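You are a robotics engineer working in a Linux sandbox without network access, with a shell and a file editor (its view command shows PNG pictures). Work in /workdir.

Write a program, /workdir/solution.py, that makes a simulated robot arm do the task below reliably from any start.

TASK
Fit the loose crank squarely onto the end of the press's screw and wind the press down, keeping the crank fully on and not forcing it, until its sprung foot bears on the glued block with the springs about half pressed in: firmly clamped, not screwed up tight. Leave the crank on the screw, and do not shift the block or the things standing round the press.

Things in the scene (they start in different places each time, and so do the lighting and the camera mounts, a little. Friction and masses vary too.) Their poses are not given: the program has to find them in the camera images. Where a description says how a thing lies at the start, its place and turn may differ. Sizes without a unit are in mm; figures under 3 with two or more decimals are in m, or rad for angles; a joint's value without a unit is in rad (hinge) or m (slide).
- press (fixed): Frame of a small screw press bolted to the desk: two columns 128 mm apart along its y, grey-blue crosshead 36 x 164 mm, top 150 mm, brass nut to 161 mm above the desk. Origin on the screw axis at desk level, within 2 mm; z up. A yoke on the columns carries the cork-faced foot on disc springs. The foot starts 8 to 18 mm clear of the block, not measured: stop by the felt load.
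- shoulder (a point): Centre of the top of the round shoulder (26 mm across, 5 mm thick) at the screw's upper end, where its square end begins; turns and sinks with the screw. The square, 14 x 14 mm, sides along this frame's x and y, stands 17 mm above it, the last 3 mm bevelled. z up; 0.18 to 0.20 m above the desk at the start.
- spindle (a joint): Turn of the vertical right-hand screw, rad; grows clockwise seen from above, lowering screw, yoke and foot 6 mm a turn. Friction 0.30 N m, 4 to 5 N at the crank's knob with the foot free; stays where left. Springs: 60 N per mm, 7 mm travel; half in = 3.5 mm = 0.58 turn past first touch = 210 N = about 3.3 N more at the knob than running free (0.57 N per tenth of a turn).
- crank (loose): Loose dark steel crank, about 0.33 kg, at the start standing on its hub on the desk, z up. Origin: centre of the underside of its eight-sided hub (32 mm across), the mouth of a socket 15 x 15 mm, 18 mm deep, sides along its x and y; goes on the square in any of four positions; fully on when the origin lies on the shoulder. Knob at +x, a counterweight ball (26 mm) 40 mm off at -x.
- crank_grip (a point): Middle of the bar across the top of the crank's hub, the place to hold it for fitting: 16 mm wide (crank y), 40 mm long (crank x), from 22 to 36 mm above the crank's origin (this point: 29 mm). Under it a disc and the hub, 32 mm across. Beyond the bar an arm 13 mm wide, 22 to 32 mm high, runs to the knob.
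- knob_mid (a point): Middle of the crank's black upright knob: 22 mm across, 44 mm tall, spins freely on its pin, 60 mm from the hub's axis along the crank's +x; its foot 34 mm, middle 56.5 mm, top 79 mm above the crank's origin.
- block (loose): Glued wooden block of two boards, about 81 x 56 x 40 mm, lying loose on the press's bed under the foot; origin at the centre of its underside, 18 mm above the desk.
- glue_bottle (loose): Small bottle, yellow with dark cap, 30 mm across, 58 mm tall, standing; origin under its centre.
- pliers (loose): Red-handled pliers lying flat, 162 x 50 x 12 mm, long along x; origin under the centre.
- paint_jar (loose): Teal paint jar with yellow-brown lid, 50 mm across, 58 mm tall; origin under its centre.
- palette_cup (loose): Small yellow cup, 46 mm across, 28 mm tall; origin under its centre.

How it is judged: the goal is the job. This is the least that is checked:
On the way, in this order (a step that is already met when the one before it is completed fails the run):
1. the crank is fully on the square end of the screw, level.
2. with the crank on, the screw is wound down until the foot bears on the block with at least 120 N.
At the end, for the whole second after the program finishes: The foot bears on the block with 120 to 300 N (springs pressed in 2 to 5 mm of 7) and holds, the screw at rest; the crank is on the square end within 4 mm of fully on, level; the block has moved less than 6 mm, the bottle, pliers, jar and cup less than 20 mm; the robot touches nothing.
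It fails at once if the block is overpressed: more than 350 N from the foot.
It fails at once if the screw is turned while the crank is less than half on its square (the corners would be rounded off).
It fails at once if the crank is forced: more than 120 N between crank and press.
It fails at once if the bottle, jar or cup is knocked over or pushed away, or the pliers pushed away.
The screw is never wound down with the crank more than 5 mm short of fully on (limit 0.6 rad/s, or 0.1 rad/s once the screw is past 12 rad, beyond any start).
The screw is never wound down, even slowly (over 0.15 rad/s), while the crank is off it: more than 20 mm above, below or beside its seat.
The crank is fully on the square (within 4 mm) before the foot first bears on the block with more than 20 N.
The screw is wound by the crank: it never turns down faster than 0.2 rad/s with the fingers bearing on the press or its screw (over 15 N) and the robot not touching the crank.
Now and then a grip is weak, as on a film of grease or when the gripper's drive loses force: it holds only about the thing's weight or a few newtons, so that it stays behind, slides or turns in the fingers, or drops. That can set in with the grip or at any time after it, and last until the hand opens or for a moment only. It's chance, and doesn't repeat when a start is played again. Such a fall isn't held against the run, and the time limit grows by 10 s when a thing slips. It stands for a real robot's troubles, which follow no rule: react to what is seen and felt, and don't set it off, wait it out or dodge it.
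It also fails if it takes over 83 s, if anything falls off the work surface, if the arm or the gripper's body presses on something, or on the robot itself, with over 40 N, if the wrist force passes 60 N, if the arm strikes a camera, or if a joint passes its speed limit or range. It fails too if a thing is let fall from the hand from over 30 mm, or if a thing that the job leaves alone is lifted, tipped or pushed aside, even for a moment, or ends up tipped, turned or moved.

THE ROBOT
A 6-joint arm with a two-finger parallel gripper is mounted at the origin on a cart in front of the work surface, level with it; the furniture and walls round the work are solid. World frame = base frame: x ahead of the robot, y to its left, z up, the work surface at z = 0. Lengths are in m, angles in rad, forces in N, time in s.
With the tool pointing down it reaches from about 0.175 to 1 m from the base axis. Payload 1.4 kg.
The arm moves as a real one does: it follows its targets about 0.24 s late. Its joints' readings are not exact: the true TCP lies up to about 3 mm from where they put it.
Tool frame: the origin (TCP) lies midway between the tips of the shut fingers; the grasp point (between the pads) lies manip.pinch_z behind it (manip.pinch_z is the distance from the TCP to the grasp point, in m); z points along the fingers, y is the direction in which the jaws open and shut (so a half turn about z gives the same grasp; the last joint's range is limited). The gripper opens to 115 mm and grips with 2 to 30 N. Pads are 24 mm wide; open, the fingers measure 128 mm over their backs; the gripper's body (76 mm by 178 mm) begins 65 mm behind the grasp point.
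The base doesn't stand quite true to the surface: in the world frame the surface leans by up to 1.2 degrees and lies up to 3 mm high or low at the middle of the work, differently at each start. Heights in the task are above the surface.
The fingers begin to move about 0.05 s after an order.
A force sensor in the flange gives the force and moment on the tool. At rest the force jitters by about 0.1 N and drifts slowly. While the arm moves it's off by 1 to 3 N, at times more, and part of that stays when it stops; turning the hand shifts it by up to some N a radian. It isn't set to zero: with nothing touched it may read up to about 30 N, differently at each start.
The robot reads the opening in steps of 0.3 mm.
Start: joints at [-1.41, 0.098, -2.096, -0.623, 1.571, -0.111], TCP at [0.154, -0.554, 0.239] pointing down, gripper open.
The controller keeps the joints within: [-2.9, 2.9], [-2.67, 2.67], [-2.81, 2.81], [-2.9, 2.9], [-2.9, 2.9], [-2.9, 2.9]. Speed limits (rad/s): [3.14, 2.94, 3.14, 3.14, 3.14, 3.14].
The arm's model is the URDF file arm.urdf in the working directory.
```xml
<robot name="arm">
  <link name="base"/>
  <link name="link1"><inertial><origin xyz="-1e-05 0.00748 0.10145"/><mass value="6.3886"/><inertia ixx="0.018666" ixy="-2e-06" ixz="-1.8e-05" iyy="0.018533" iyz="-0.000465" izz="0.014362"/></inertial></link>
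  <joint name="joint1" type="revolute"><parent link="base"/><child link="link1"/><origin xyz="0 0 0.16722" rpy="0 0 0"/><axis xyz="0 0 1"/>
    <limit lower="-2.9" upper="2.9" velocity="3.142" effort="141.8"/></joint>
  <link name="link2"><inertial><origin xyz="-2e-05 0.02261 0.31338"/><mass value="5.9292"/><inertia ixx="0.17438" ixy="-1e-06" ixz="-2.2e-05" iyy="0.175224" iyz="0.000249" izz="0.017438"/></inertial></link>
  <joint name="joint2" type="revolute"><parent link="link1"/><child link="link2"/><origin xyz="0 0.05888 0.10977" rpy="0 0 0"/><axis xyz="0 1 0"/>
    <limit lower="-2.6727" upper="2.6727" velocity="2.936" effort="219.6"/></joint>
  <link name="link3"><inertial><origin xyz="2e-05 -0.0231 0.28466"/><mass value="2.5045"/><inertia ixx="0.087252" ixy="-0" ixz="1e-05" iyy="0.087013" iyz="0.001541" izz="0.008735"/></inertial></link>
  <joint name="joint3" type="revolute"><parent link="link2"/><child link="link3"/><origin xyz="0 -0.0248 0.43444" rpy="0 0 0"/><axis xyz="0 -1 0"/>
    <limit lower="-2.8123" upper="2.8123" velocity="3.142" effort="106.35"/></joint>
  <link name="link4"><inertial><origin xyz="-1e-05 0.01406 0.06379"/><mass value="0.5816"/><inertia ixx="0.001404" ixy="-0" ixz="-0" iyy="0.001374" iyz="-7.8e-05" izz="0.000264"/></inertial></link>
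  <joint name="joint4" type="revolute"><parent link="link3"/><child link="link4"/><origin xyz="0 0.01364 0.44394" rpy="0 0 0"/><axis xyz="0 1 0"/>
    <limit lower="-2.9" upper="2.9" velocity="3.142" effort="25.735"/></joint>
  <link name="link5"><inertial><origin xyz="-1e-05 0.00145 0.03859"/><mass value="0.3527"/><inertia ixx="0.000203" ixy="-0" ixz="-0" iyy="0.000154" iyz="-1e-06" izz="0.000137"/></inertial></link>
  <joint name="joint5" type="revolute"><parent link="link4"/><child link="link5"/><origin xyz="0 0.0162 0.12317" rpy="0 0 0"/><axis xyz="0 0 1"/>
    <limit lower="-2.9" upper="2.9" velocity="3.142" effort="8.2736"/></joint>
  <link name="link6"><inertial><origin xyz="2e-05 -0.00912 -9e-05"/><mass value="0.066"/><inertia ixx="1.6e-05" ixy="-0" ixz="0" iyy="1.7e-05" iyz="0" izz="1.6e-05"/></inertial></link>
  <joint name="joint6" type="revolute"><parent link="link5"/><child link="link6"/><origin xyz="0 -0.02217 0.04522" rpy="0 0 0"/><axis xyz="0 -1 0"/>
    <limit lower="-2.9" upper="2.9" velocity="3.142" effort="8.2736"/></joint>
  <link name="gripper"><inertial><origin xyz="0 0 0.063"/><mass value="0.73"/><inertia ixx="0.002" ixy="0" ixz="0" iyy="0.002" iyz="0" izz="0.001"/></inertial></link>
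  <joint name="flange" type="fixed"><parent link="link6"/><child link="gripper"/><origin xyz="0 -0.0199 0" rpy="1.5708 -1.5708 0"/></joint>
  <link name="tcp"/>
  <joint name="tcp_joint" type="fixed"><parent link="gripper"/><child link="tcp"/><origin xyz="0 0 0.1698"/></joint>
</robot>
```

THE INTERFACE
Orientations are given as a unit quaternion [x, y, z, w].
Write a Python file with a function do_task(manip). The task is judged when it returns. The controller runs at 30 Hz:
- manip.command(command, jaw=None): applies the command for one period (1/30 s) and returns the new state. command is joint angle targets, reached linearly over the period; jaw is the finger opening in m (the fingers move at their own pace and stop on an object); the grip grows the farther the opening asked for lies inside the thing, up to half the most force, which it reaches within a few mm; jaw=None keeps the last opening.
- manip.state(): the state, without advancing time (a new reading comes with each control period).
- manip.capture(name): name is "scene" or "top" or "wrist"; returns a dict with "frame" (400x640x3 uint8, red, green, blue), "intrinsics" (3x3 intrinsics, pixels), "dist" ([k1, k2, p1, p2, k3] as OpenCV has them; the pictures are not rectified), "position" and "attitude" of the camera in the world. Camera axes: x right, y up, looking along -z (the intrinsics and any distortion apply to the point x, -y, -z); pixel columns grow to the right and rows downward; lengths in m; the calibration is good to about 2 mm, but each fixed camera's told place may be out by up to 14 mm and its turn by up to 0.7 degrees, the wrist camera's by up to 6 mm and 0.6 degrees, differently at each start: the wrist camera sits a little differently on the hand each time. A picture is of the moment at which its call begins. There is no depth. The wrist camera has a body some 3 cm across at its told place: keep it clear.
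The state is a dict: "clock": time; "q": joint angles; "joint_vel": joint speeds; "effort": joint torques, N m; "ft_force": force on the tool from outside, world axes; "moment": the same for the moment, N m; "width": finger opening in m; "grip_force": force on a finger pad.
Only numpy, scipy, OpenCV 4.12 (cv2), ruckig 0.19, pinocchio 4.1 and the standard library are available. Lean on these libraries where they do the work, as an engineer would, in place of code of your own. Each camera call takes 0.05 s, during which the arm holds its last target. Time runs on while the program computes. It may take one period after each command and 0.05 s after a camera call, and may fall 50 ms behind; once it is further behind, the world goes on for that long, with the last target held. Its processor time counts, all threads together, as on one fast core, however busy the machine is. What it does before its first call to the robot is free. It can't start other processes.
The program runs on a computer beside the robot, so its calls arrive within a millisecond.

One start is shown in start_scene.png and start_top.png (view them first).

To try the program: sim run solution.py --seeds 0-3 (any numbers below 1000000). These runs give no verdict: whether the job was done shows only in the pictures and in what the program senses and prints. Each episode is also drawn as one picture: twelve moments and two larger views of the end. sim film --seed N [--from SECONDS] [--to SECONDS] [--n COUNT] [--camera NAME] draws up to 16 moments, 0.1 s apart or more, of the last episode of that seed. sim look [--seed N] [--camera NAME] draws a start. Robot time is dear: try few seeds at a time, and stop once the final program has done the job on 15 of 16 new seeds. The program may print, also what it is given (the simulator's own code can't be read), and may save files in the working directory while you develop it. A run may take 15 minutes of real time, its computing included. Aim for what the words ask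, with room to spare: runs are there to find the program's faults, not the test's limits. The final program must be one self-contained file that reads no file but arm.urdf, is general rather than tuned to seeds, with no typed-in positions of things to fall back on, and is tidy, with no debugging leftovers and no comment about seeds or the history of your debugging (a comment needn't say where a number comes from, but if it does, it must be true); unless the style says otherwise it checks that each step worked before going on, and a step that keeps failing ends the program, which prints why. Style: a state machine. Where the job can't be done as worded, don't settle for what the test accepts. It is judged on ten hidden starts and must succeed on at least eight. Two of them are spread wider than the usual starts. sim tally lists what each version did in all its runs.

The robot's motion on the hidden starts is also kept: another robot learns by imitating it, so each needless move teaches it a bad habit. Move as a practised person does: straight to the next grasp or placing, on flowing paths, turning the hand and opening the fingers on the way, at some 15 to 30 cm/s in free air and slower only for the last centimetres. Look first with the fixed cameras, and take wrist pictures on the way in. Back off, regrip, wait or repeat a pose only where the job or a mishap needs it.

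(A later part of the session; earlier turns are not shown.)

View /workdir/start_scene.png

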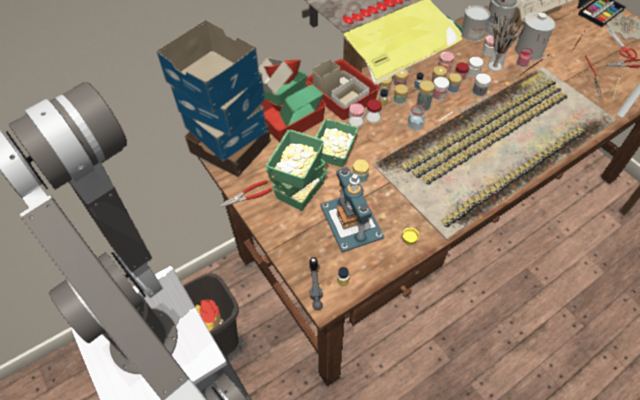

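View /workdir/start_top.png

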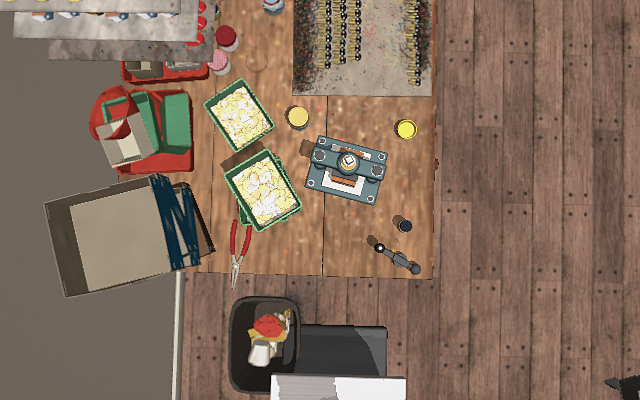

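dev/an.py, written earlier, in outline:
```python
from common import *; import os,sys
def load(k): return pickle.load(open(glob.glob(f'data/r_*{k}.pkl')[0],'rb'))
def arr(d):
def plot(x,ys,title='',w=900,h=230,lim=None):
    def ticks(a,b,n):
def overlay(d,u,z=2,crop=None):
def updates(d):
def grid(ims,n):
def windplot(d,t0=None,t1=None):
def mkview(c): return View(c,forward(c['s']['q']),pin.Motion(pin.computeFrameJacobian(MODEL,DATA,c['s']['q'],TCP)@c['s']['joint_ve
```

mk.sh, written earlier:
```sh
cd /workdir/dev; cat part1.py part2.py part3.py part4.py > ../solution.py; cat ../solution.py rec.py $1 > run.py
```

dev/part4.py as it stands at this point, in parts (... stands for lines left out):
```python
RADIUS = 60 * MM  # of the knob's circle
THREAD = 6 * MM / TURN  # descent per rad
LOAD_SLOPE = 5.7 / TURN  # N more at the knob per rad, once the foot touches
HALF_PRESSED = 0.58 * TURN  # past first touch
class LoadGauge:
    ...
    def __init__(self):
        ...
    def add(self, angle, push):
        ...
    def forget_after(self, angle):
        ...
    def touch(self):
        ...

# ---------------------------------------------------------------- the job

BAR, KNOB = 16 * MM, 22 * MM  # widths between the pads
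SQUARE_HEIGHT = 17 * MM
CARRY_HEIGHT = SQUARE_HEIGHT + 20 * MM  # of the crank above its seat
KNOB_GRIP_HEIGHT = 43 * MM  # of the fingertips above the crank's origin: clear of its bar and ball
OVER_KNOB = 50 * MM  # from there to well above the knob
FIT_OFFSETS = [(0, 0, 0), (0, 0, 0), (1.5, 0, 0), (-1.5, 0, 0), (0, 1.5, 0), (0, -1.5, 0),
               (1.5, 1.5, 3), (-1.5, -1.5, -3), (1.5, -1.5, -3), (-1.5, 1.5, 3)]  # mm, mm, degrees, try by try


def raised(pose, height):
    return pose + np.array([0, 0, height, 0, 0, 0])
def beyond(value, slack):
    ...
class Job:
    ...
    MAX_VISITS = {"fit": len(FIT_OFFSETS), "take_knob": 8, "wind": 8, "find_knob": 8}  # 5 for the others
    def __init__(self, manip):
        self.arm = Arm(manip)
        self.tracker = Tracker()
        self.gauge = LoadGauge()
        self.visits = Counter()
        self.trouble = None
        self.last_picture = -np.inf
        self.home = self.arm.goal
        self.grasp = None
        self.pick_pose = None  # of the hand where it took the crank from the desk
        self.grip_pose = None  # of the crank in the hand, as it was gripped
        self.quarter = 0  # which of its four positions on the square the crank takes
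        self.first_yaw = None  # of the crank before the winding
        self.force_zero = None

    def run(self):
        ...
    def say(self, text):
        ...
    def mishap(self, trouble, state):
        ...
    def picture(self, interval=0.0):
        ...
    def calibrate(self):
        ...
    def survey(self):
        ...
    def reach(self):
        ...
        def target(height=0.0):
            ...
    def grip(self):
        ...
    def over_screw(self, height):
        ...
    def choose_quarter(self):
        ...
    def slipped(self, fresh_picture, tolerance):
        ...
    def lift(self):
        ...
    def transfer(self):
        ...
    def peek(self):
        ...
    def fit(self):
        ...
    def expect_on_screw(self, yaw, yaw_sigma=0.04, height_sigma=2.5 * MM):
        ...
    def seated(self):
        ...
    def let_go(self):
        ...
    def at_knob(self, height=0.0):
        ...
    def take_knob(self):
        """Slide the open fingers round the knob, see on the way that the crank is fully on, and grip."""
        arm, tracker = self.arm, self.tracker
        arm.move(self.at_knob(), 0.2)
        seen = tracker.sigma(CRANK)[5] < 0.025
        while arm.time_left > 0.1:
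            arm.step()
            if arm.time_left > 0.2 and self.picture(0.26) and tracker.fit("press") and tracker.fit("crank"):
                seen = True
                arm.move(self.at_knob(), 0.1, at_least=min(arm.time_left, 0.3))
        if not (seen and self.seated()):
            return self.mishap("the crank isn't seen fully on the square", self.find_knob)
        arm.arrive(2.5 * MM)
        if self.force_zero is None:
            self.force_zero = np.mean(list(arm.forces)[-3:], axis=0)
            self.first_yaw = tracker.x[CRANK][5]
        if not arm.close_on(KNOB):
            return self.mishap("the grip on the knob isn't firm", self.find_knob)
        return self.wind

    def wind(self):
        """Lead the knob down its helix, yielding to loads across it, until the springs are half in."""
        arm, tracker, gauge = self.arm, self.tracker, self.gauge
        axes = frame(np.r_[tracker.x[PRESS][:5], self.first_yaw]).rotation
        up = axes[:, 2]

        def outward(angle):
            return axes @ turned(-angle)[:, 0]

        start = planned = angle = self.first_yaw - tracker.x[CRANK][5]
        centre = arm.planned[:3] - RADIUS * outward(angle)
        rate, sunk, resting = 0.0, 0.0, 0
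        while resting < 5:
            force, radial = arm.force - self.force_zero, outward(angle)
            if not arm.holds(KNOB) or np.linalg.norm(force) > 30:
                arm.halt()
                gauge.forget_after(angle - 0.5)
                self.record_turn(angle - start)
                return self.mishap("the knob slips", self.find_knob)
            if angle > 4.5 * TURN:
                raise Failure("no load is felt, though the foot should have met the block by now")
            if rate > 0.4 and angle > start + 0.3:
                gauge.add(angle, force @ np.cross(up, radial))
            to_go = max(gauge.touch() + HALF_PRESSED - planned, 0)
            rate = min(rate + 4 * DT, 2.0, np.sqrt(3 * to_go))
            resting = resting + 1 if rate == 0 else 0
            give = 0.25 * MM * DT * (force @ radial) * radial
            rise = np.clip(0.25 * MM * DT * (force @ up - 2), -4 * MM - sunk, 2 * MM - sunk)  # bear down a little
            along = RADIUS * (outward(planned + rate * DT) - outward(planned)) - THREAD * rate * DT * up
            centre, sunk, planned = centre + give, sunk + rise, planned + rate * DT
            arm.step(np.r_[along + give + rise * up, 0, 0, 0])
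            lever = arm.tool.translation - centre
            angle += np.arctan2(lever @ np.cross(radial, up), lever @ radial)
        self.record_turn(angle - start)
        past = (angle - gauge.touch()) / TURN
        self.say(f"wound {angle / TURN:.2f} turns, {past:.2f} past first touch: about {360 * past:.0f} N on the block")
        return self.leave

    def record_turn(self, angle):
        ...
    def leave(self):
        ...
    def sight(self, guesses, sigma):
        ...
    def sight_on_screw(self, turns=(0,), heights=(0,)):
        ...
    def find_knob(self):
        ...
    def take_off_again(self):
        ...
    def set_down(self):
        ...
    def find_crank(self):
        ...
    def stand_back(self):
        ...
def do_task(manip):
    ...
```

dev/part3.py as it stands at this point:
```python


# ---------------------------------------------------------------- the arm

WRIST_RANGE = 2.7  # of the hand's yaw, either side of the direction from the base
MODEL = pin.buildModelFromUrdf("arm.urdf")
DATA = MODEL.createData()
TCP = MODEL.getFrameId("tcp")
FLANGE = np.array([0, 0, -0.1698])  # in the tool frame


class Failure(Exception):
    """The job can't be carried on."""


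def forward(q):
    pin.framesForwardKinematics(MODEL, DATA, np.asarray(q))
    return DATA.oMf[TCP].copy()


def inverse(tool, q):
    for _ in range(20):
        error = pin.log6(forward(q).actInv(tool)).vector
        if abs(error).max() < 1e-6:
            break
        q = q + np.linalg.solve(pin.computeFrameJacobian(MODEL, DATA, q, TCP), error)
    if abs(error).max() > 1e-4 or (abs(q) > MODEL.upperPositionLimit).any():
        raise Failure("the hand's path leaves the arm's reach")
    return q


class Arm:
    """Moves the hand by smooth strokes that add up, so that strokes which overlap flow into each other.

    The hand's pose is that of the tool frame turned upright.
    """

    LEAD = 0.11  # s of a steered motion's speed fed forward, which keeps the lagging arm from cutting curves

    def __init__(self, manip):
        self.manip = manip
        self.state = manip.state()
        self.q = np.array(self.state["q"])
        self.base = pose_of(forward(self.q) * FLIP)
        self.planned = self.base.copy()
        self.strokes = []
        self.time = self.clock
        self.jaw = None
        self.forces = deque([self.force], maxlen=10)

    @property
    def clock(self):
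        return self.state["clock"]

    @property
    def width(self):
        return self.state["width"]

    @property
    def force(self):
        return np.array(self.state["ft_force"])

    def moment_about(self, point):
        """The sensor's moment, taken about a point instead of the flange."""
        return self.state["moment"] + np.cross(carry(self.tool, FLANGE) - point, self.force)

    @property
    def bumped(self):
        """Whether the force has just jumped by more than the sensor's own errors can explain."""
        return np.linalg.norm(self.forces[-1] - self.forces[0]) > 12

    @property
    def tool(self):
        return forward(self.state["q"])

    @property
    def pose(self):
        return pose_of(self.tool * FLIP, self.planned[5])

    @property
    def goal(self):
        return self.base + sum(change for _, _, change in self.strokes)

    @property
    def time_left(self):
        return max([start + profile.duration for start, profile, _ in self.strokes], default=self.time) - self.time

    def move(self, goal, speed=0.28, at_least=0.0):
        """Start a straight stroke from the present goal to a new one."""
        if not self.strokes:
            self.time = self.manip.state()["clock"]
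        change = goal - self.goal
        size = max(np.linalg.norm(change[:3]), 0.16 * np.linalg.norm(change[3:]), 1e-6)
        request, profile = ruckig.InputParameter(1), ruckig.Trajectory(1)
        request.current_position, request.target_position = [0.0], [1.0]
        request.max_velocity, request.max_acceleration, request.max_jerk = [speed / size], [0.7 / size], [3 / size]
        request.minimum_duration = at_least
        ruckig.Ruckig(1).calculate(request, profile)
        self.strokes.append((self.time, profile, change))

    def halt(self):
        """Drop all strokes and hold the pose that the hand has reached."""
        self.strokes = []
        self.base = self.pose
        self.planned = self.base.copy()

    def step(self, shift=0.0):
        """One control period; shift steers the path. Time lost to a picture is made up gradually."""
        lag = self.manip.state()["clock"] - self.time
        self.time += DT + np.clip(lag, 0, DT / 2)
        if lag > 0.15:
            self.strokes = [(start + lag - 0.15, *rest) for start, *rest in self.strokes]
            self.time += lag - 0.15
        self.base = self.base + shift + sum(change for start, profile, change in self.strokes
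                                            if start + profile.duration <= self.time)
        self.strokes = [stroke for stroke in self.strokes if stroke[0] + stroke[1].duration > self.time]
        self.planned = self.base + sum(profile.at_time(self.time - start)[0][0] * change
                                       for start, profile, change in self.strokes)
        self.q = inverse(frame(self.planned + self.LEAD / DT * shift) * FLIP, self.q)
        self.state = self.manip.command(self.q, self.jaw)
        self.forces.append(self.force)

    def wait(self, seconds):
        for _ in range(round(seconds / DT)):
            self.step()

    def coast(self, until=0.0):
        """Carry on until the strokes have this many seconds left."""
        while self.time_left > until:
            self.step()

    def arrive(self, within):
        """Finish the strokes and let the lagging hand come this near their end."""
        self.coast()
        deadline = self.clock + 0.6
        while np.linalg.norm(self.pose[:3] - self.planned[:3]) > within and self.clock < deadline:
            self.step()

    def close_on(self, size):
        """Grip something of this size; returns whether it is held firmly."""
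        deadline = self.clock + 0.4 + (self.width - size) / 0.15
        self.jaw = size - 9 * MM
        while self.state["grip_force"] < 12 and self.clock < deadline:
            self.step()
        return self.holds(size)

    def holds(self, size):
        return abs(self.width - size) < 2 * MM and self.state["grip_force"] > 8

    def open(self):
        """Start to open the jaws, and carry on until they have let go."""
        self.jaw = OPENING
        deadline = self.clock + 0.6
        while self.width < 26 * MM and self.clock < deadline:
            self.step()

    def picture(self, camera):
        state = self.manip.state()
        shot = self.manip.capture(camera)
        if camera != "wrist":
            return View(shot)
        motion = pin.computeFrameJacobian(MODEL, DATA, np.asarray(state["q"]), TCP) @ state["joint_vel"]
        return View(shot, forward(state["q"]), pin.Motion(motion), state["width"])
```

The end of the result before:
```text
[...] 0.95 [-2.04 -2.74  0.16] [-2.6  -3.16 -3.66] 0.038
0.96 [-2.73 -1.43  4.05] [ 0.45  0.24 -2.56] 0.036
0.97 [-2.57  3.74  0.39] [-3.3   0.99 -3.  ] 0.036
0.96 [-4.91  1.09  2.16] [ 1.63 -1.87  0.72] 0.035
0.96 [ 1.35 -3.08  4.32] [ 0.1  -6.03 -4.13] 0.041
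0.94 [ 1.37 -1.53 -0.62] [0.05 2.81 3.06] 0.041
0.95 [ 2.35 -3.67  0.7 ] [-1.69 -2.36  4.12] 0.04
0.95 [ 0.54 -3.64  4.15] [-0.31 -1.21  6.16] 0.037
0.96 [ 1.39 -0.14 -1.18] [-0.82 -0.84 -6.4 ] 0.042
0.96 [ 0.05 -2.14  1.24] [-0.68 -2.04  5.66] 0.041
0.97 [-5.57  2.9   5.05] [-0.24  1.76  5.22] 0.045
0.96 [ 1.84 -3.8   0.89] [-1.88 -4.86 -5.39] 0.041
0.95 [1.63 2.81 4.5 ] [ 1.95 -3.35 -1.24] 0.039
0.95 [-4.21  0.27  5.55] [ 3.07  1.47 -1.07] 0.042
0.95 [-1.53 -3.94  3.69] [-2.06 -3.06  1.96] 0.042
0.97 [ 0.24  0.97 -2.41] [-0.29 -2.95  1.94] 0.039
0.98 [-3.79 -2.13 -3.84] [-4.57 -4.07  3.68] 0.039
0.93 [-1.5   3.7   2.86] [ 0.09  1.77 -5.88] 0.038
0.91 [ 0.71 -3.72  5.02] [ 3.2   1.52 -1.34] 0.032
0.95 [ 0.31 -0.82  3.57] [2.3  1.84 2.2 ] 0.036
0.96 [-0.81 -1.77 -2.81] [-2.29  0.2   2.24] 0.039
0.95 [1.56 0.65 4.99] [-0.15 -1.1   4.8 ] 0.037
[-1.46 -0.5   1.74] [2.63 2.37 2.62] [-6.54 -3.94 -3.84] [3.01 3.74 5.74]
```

```bash
cd /workdir/dev; cat >> an.py <<'E'
def winddata(d):
    A=arr(d); t=A['clock']; t0=[a for a,b in d['notes'] if b=='wind'][0]; m=(t>t0)&(A['grip_force']>8)
    x=[u for u in d['upd'] if d['pics'][u['pic']]['s']['clock']<t0][-1]['x']; S=Tracker().placement('screw',None,np.r_[x,0][:27])
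    P=carry(S.inverse(),A['p'][m,:3]); a=np.unwrap(np.arctan2(P[:,1],P[:,0])); tn=(a[0]-a)/TURN
    iz=np.where((t<t0)&(A['width']>.035))[0][-3:]
    F=(A['ft_force'][m]-A['ft_force'][iz].mean(0))@S.rotation; M=(A['moment'][m]-A['moment'][iz].mean(0))@S.rotation
    c,s=np.cos(a),np.sin(a); ft=-F[:,0]*s+F[:,1]*c; mr=M[:,0]*c+M[:,1]*s
    k=(tn>.05)&(np.gradient(tn)*TURN*30>.3); return tn[k],ft[k],mr[k]/.2,F[k,0]*c[k]+F[k,1]*s[k],F[k,2]
def truth(d):
    tn,ft,mr,fr,fz=winddata(d); k=tn>1.1; x=tn[k]; y=mr[k]-np.interp(x-1,tn,mr); best=[]
    for t0 in np.arange(1.1,x[-1]-.1,.005):
        B=np.c_[np.ones(len(x)),np.maximum(x-t0,0)]; c,r=np.linalg.lstsq(B,y,rcond=None)[:2]; best.append((r[0],t0,c[1]))
    _,t0,sl=min(best); return x,y,t0,sl,tn[-1]
E
python - <<'E'
from an import *
ims=[]
for f in sorted(glob.glob('data/r_*')):
    d=pickle.load(open(f,'rb'))
    if 'wind' not in [b for a,b in d['notes']]: continue
    x,y,t0,sl,end=truth(d); tn,ft,mr,fr,fz=winddata(d); res=[]
    for sig in (ft,mr,(ft+mr)/2):
        G=LoadGauge(); G.samples=list(zip(tn*TURN,sig)); res.append(G.touch()/TURN-t0)
    print(f[-9:],'touch %.2f slope %.1f past %.2f free %.2f %.2f'%(t0,sl,end-t0,ft[tn<1.2].mean(),mr[tn<1.2].mean()),np.array(res),'Fr',fr.mean().round(1),fr.min().round(1),fr.max().round(1),'Fz',fz.min().round(1),fz.max().round(1))
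    ims.append(plot(tn,[ft,mr,np.r_[np.full(len(tn)-len(y),np.nan),y]],f[-9:],w=620,h=260,lim=(-1,10)))
grid(ims,3)
E
```

View /tmp/m.png

```text
81562.pkl touch 1.63 slope 5.3 past 0.86 free 5.00 5.24 [0.07 0.05 0.06] Fr -0.4 -8.5 7.9 Fz -5.6 7.3
81607.pkl touch 2.12 slope 4.9 past 0.84 free 5.14 4.89 [0.09 0.05 0.07] Fr -0.9 -12.2 12.2 Fz -10.1 8.2
18538.pkl touch 1.69 slope 5.5 past 0.56 free 4.91 4.95 [-0.02  0.01 -0.01] Fr -1.2 -10.5 7.3 Fz -6.4 8.9
20615.pkl touch 1.78 slope 4.6 past 0.67 free 4.94 4.86 [0.1  0.05 0.07] Fr -0.6 -9.7 14.7 Fz -6.6 11.9
21090.pkl touch 2.48 slope 5.2 past 0.62 free 4.94 4.95 [0.06 0.02 0.04] Fr -1.1 -8.1 8.1 Fz -5.0 9.0
21294.pkl touch 2.41 slope 5.5 past 0.58 free 4.94 4.90 [0.02 0.   0.01] Fr -1.1 -7.6 9.4 Fz -3.9 10.3
47949.pkl touch 2.27 slope 5.5 past 0.60 free 5.07 4.88 [0.06 0.02 0.04] Fr 0.7 -9.2 15.5 Fz -4.0 13.5
47996.pkl touch 2.19 slope 4.7 past 0.64 free 4.94 4.89 [0.08 0.08 0.08] Fr -0.1 -8.1 14.9 Fz -4.2 13.1
49607.pkl touch 2.43 slope 5.4 past 0.53 free 4.84 4.90 [-0.03  0.   -0.01] Fr -0.9 -6.6 6.3 Fz -3.7 7.5
49898.pkl touch 1.84 slope 7.0 past 0.48 free 4.74 4.91 [-0.08 -0.06 -0.07] Fr -0.3 -9.0 7.3 Fz -5.0 7.5
```

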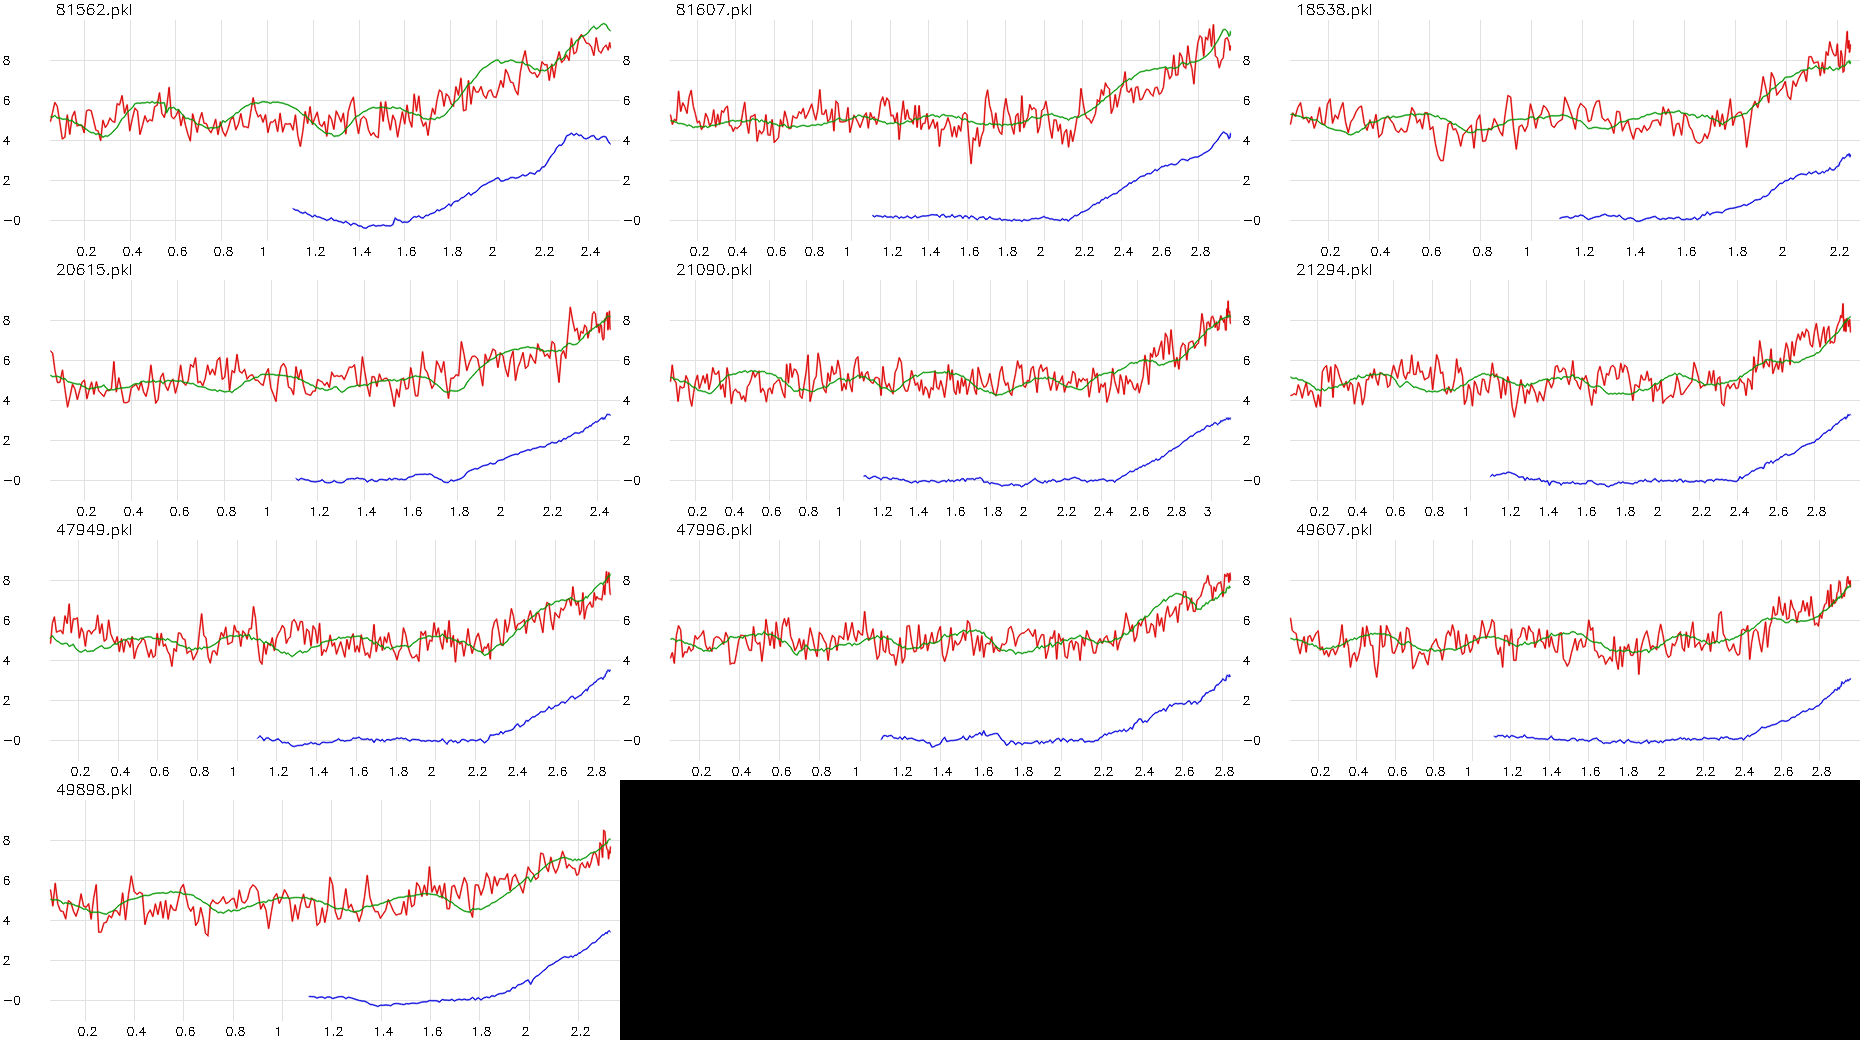

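```bash
cd /workdir/dev; python - <<'E'
s=open('part4.py').read()
s=s.replace('''            force, radial = arm.force - self.force_zero, outward(angle)
''','''            (force, moment), radial = arm.wrench - self.wrench_zero, outward(angle)
''')
s=s.replace("gauge.add(angle, force @ np.cross(up, radial))","gauge.add(angle, (force @ np.cross(up, radial) + moment @ radial / SOCKET_LEVER) / 2)")
s=s.replace("self.force_zero = np.mean(list(arm.forces)[-3:], axis=0)","self.wrench_zero = np.mean(list(arm.wrenches)[-3:], axis=0)").replace("self.force_zero","self.wrench_zero")
s=s.replace("OVER_KNOB = ","SOCKET_LEVER = 0.204  # from the flange down to the socket, where the push on the knob is borne\nOVER_KNOB = ",1)
s=s.replace('''        """Lead the knob down its helix, yielding to loads across it, until the springs are half in."""''','''        """Lead the knob down its helix, yielding to loads across it, until the springs are half in.

        The push on the knob is read both from the force and from the moment, whose errors differ.
        """''')
open('part4.py','w').write(s)
s=open('part3.py').read()
s=s.replace("self.forces = deque([self.force], maxlen=10)","self.wrenches = deque([self.wrench], maxlen=10)").replace("self.forces.append(self.force)","self.wrenches.append(self.wrench)").replace("self.forces[-1] - self.forces[0]","self.force - self.wrenches[0][0]")
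s=s.replace('''    def moment_about''','''    @property
    def wrench(self):
        return np.array([self.state["ft_force"], self.state["moment"]])

    def moment_about''')
open('part3.py','w').write(s)
E
cat > mkinj.sh <<'E'
# usage: mkinj.sh name "[(state,delay,duration or None,jaw_inset_mm)]"
cd /workdir/dev; cat > /tmp/hook.py <<X
_EV=$2
_on={}
def _hook(r,jaw):
    t=r.m.state()['clock']
    for i,(st,delay,dur,inset) in enumerate(_EV):
        ts=[a for a,b in getattr(r,'notes',[]) if b==st]
        if ts and i not in _on and t>ts[0]+delay: _on[i]=(t,r.m.state()['width']); print('%5.1f s  INJECT'%t,_EV[i])
        if _on.get(i):
            if jaw is not None and jaw>.03 or (dur and t>_on[i][0]+dur): _on[i]=None
            else: return _on[i][1]-inset*1e-3
    return jaw
X
sh mk.sh /tmp/hook.py; mv run.py $1.py
E
sh mkinj.sh ia "[('lift',0.0,.6,-1),('wind',2.0,.5,-1)]"; sh mkinj.sh ib "[('lift',0.75,.3,-1),('wind',6.5,.5,-1)]"; sh mkinj.sh ic "[('transfer',0.5,.3,-1)]";  sh mkinj.sh id "[('fit',0.9,.3,-1),('wind',1.0,None,0.3)]"
cd ..; sim run dev/ia.py --seeds 12; sim run dev/ib.py --seeds 121; sim run dev/ic.py --seeds 13;  sim run dev/id.py --seeds 14
```

```text
seed 12: ran (27.7 s, 0.38 s of it while the program computed)
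  peaks (forces smoothed over 0.04 s; joint_speed as a share of its limit): {'wrist_N': 13.55, 'joint_speed': 0.5}
  printed:
      0.0 s  Grasp(side=0.0, pitch=np.float64(0.0), shift=np.float64(0.0)) 0.04037843059604354
      0.0 s  reach
      4.5 s  grip
      4.8 s  INJECT ('lift', 0.0, 0.6, -1)
      4.9 s  the crank slips
      4.9 s  set_down
      5.2 s  find_crank
      5.7 s  reach
      6.0 s  grip
      9.2 s  fit
     12.1 s  on screw [-0.13 -0.11  1.45 -1.36  1.01 13.79]
     12.6 s  wind
     14.7 s  INJECT ('wind', 2.0, 0.5, -1)
     14.7 s  the knob slips
     14.7 s  find_knob
     15.1 s  on screw [  0.13  -0.11   2.08   4.06  -6.46 -46.96]
     15.4 s  on screw [  0.13  -0.11   2.08   4.06  -6.46 -46.96]
     15.8 s  wind
     25.2 s  wound 3.27 turns, 0.58 past first touch: about 207 N on the block
    Stopped: the press is wound down, but the crank isn't seen fully on the square
    data/r_21974309.pkl
seed 12 drawn, picture: /workdir/pics/film_18_12.png
1 run
seed 121: stopped at 12.61 s: the arm or the gripper's body pressed on something with over 40 N (gripper body/arm wrist3 on carton_b3_c3) (12.61 s, 0.94 s of it while the program computed)
  peaks (forces smoothed over 0.04 s; joint_speed as a share of its limit): {'wrist_N': 37.44, 'joint_speed': 0.32}
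  printed:
      0.0 s  Grasp(side=3.141592653589793, pitch=np.float64(-0.17453292519943295), shift=np.float64(0.03)) 0.011587600223720074
      0.0 s  reach
      4.8 s  grip
      6.2 s  INJECT ('lift', 0.75, 0.3, -1)
      6.3 s  the crank slips
      6.3 s  set_down
      6.7 s  find_crank
      7.3 s  stand_back
     10.0 s  the top camera doesn't show the crank standing on its hub
     10.0 s  Grasp(side=0.0, pitch=np.float64(0.0), shift=np.float64(0.0)) 0.03915039449930191
     10.0 s  reach
    data/r_21977562.pkl
seed 121 drawn, picture: /workdir/pics/film_19_121.png
1 run
seed 13: stopped at 12.61 s: the arm or the gripper's body pressed on something with over 40 N (gripper body/arm wrist3 on press_c4) (12.61 s, 0.66 s of it while the program computed)
  peaks (forces smoothed over 0.04 s; joint_speed as a share of its limit): {'wrist_N': 37.48, 'joint_speed': 0.33}
  printed:
      0.0 s  Grasp(side=0.0, pitch=np.float64(0.0), shift=np.float64(0.0)) 0.023175198584794998
      0.0 s  reach
      4.8 s  grip
      6.6 s  INJECT ('transfer', 0.5, 0.3, -1)
      7.1 s  the crank slips
      7.1 s  set_down
      7.1 s  find_crank
      7.8 s  stand_back
      9.6 s  Grasp(side=0.0, pitch=np.float64(0.0), shift=np.float64(0.03)) -0.004000000189989805
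      9.6 s  reach
     12.6 s  the hand met something on its way down
     12.6 s  stand_back
    data/r_21980545.pkl
seed 13 drawn, picture: /workdir/pics/film_20_13.png
1 run
seed 14: ran (26.32 s, 0.38 s of it while the program computed)
  peaks (forces smoothed over 0.04 s; joint_speed as a share of its limit): {'wrist_N': 13.48, 'joint_speed': 0.39}
  printed:
      0.0 s  Grasp(side=0.0, pitch=np.float64(0.0), shift=np.float64(-0.03)) 0.01678759977221489
      0.0 s  reach
      4.9 s  grip
      6.1 s  the crank has shifted in the fingers [ 0.51  0.12  6.47  5.14 16.56  5.64]
      6.1 s  the crank slips
      6.1 s  set_down
      6.2 s  find_crank
      6.8 s  reach
      7.7 s  grip
     10.5 s  fit
     11.4 s  INJECT ('fit', 0.9, 0.3, -1)
     11.8 s  the crank slips
     11.8 s  find_crank
     12.4 s  find_knob
     12.7 s  on screw [   0.14   -0.09    0.42    0.07   -0.55 3114.97]
     13.5 s  on screw [   0.19   -0.02    0.5     0.57    0.11 3114.52]
     14.0 s  wind
     15.0 s  INJECT ('wind', 1.0, None, 0.3)
     23.9 s  wound 2.83 turns, 0.57 past first touch: about 206 N on the block
     25.0 s  on screw [   -0.03     0.22     0.83     3.29     2.26 -3059.61]
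     25.0 s  done
    data/r_21986567.pkl
seed 14 drawn, picture: /workdir/pics/film_21_14.png
1 run
```

```bash
cd /workdir; sim film --seed 121 --from 6.2 --to 7.7 --n 8 --camera scene; sim film --seed 13 --from 6.6 --to 7.8 --n 12 --camera wrist; cd dev; python - <<'E'
from an import *
ims=[]
for k in ('77562','80545'):
    d=load(k)
    for i,u in enumerate(d['upd']):
        c=d['pics'][u['pic']]
        if c['s']['clock']>7 and u['things']==['crank']: print(k,i,c['name'],round(c['s']['clock'],2),u['support'],u['x'][CRANK]*1e3)
    c=[c for c in d['pics'] if c['name']=='top'][-1]; ims.append(cv2.resize(c['frame'][100:300,200:440,::-1],None,fx=4,fy=4))
    u=[u for u in d['upd'] if u['things']==['crank']][-3]; ims.append(overlay(d,u)[:,160:1120])
d=load('74309'); u=d['upd'][-1]; print(u['support'],d['upd'][-2]['support']); ims.append(overlay(d,u)[:,160:1120])
grid(ims,2)
E
```

View /tmp/m.png

```text
picture: /workdir/pics/part_0_121.png
picture: /workdir/pics/part_1_13.png
77562 22 wrist 7.32 {'crank': 0.0} [ 409.2    98.88    2.21    2.76   -3.33 1818.5 ]
77562 23 wrist 7.32 {'crank': 0.0} [ 409.2    98.88    2.21    2.76   -3.33 1618.5 ]
77562 24 wrist 7.32 {'crank': 0.0} [ 409.2    98.88    2.21    2.76   -3.33 2018.5 ]
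77562 26 top 9.97 {'crank': 0.0} [446. 338.   0.   0.   0.   0.]
77562 28 top 10.3 {'crank': np.float64(0.5205479452054794)} [449.69 336.85   0.31  -1.03   0.43  96.13]
80545 36 wrist 7.03 {'crank': 0.0} [ -0.73   0.06 -25.9   -2.76  -0.07  -1.91]
80545 40 wrist 7.78 {'crank': np.float64(0.8888888888888888)} [559.31 -45.06   0.78   3.86   9.73  61.93]
80545 41 wrist 7.78 {'crank': np.float64(0.8518518518518519)} [ 559.21  -51.67    0.77    4.41    9.67 -104.35]
80545 42 wrist 7.78 {'crank': np.float64(0.7741935483870968)} [558.59 -38.91   0.76   3.41   9.64 229.65]
80545 44 top 9.56 {'crank': np.float64(0.671875)} [ 545.89   -1.99   -0.03   -0.56   -0.6  1087.78]
80545 45 wrist 11.16 {'crank': np.float64(0.6329113924050633)} [ 534.39  -12.39   -1.6    -0.02   -1.47 1092.67]
80545 48 wrist 11.44 {'crank': 0.0} [ 534.38  -12.37   -2.07   -0.02   -1.49 1092.53]
80545 49 wrist 11.72 {'crank': 0.0} [ 534.38  -12.37   -2.07   -0.02   -1.49 1092.53]
80545 50 wrist 12.01 {'crank': 0.0} [ 534.38  -12.37   -2.07   -0.02   -1.49 1092.53]
80545 51 wrist 12.29 {'crank': 0.0} [ 534.38  -12.37   -2.07   -0.02   -1.49 1092.53]
{'crank': 0.0} {'press': np.float64(0.7520661157024794)}
```

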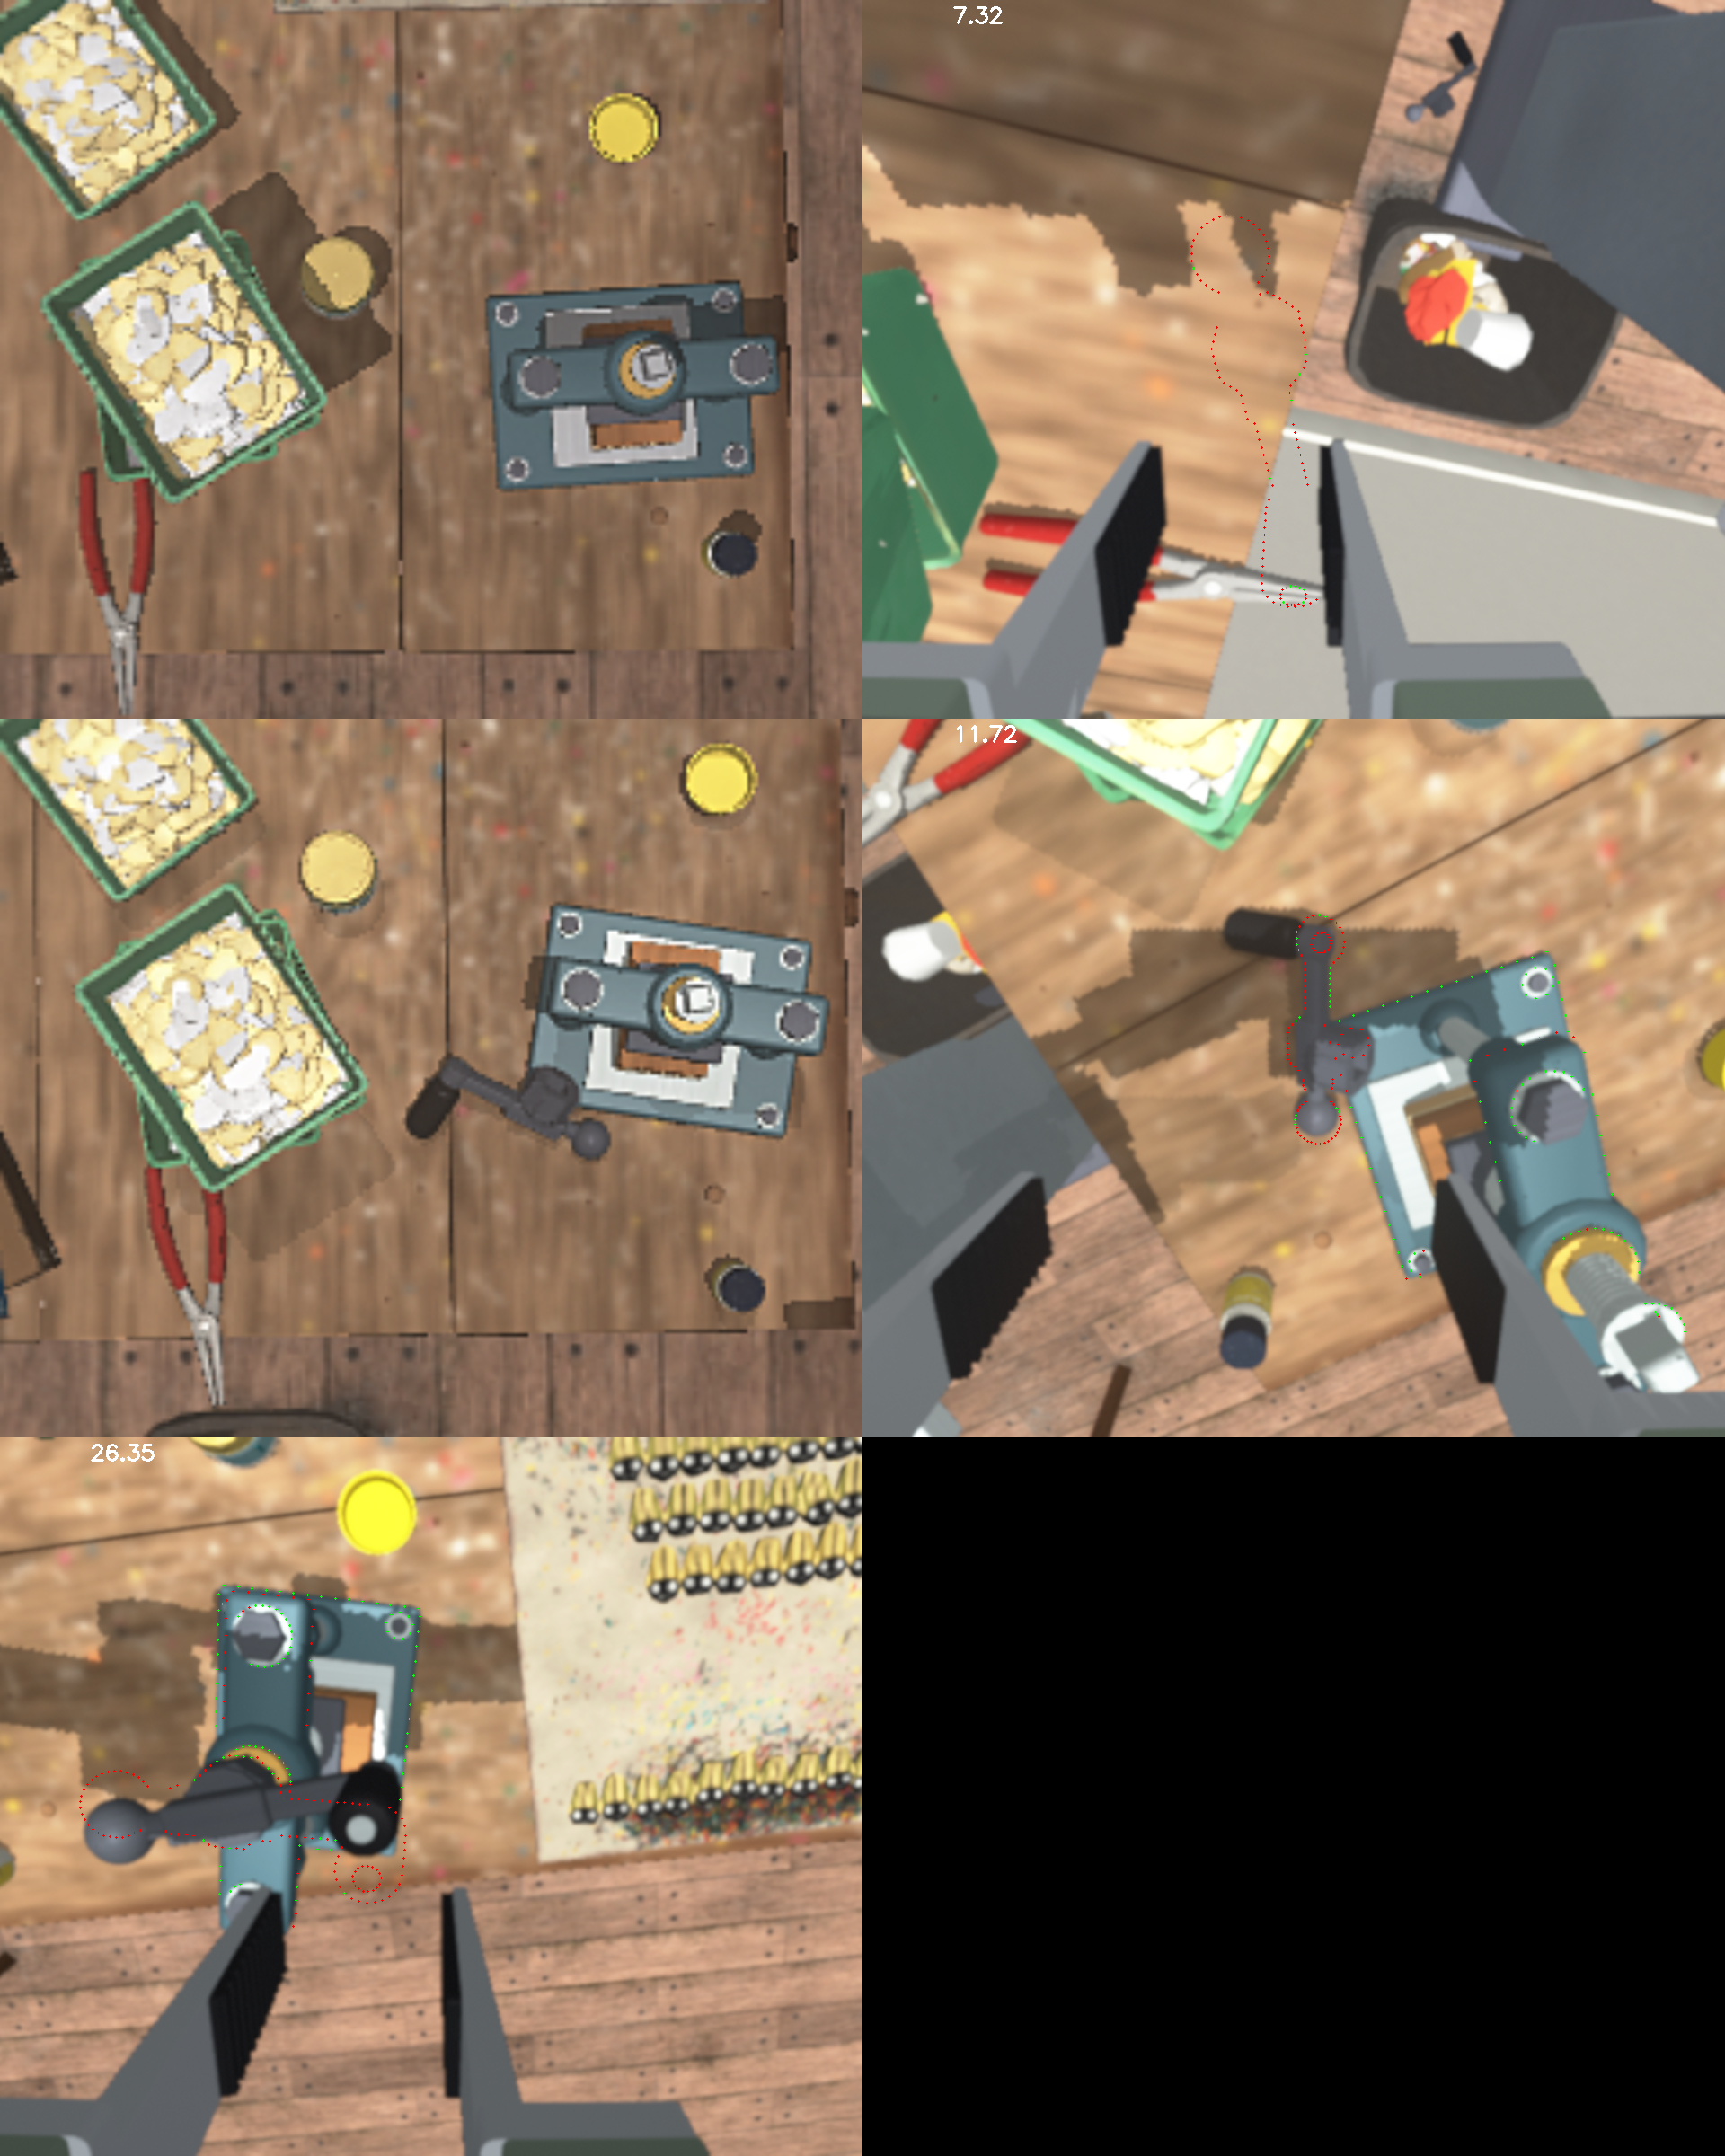

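```bash
cd /workdir/dev; python - <<'E'
from an import *
ims=[]
for k,t0,t1 in (('74309',12.5,26),('86567',4.9,7),('49607',6.8,8.4)):
    d=load(k); A=arr(d); t=A['clock']; m=(t>t0)&(t<t1); F=A['ft_force'][m]; M=A['moment'][m]
    ims.append(np.vstack([plot(t[m],(F-F[0]).T,'F',w=640),plot(t[m],[A['width'][m]*1e3,A['grip_force'][m]],'w grip',w=640),plot(t[m],[(M-M[0])[:,2]] if k=='74309' else [A['p'][m,2],*(M-M[0]).T],'Mz / z M',w=640)]))
grid(ims,3)
E
```

View /tmp/m.png

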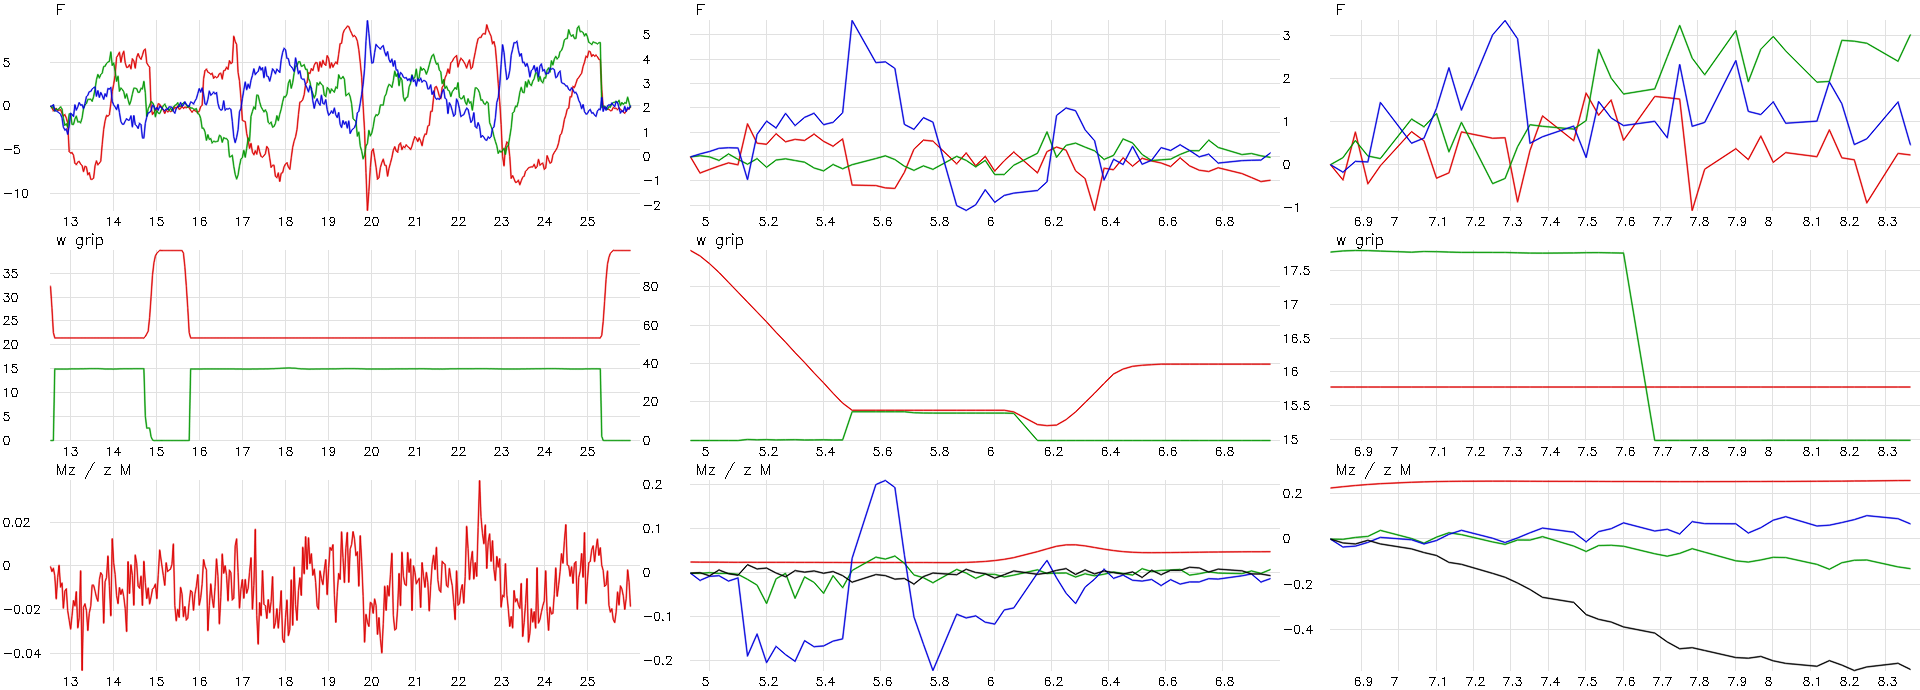

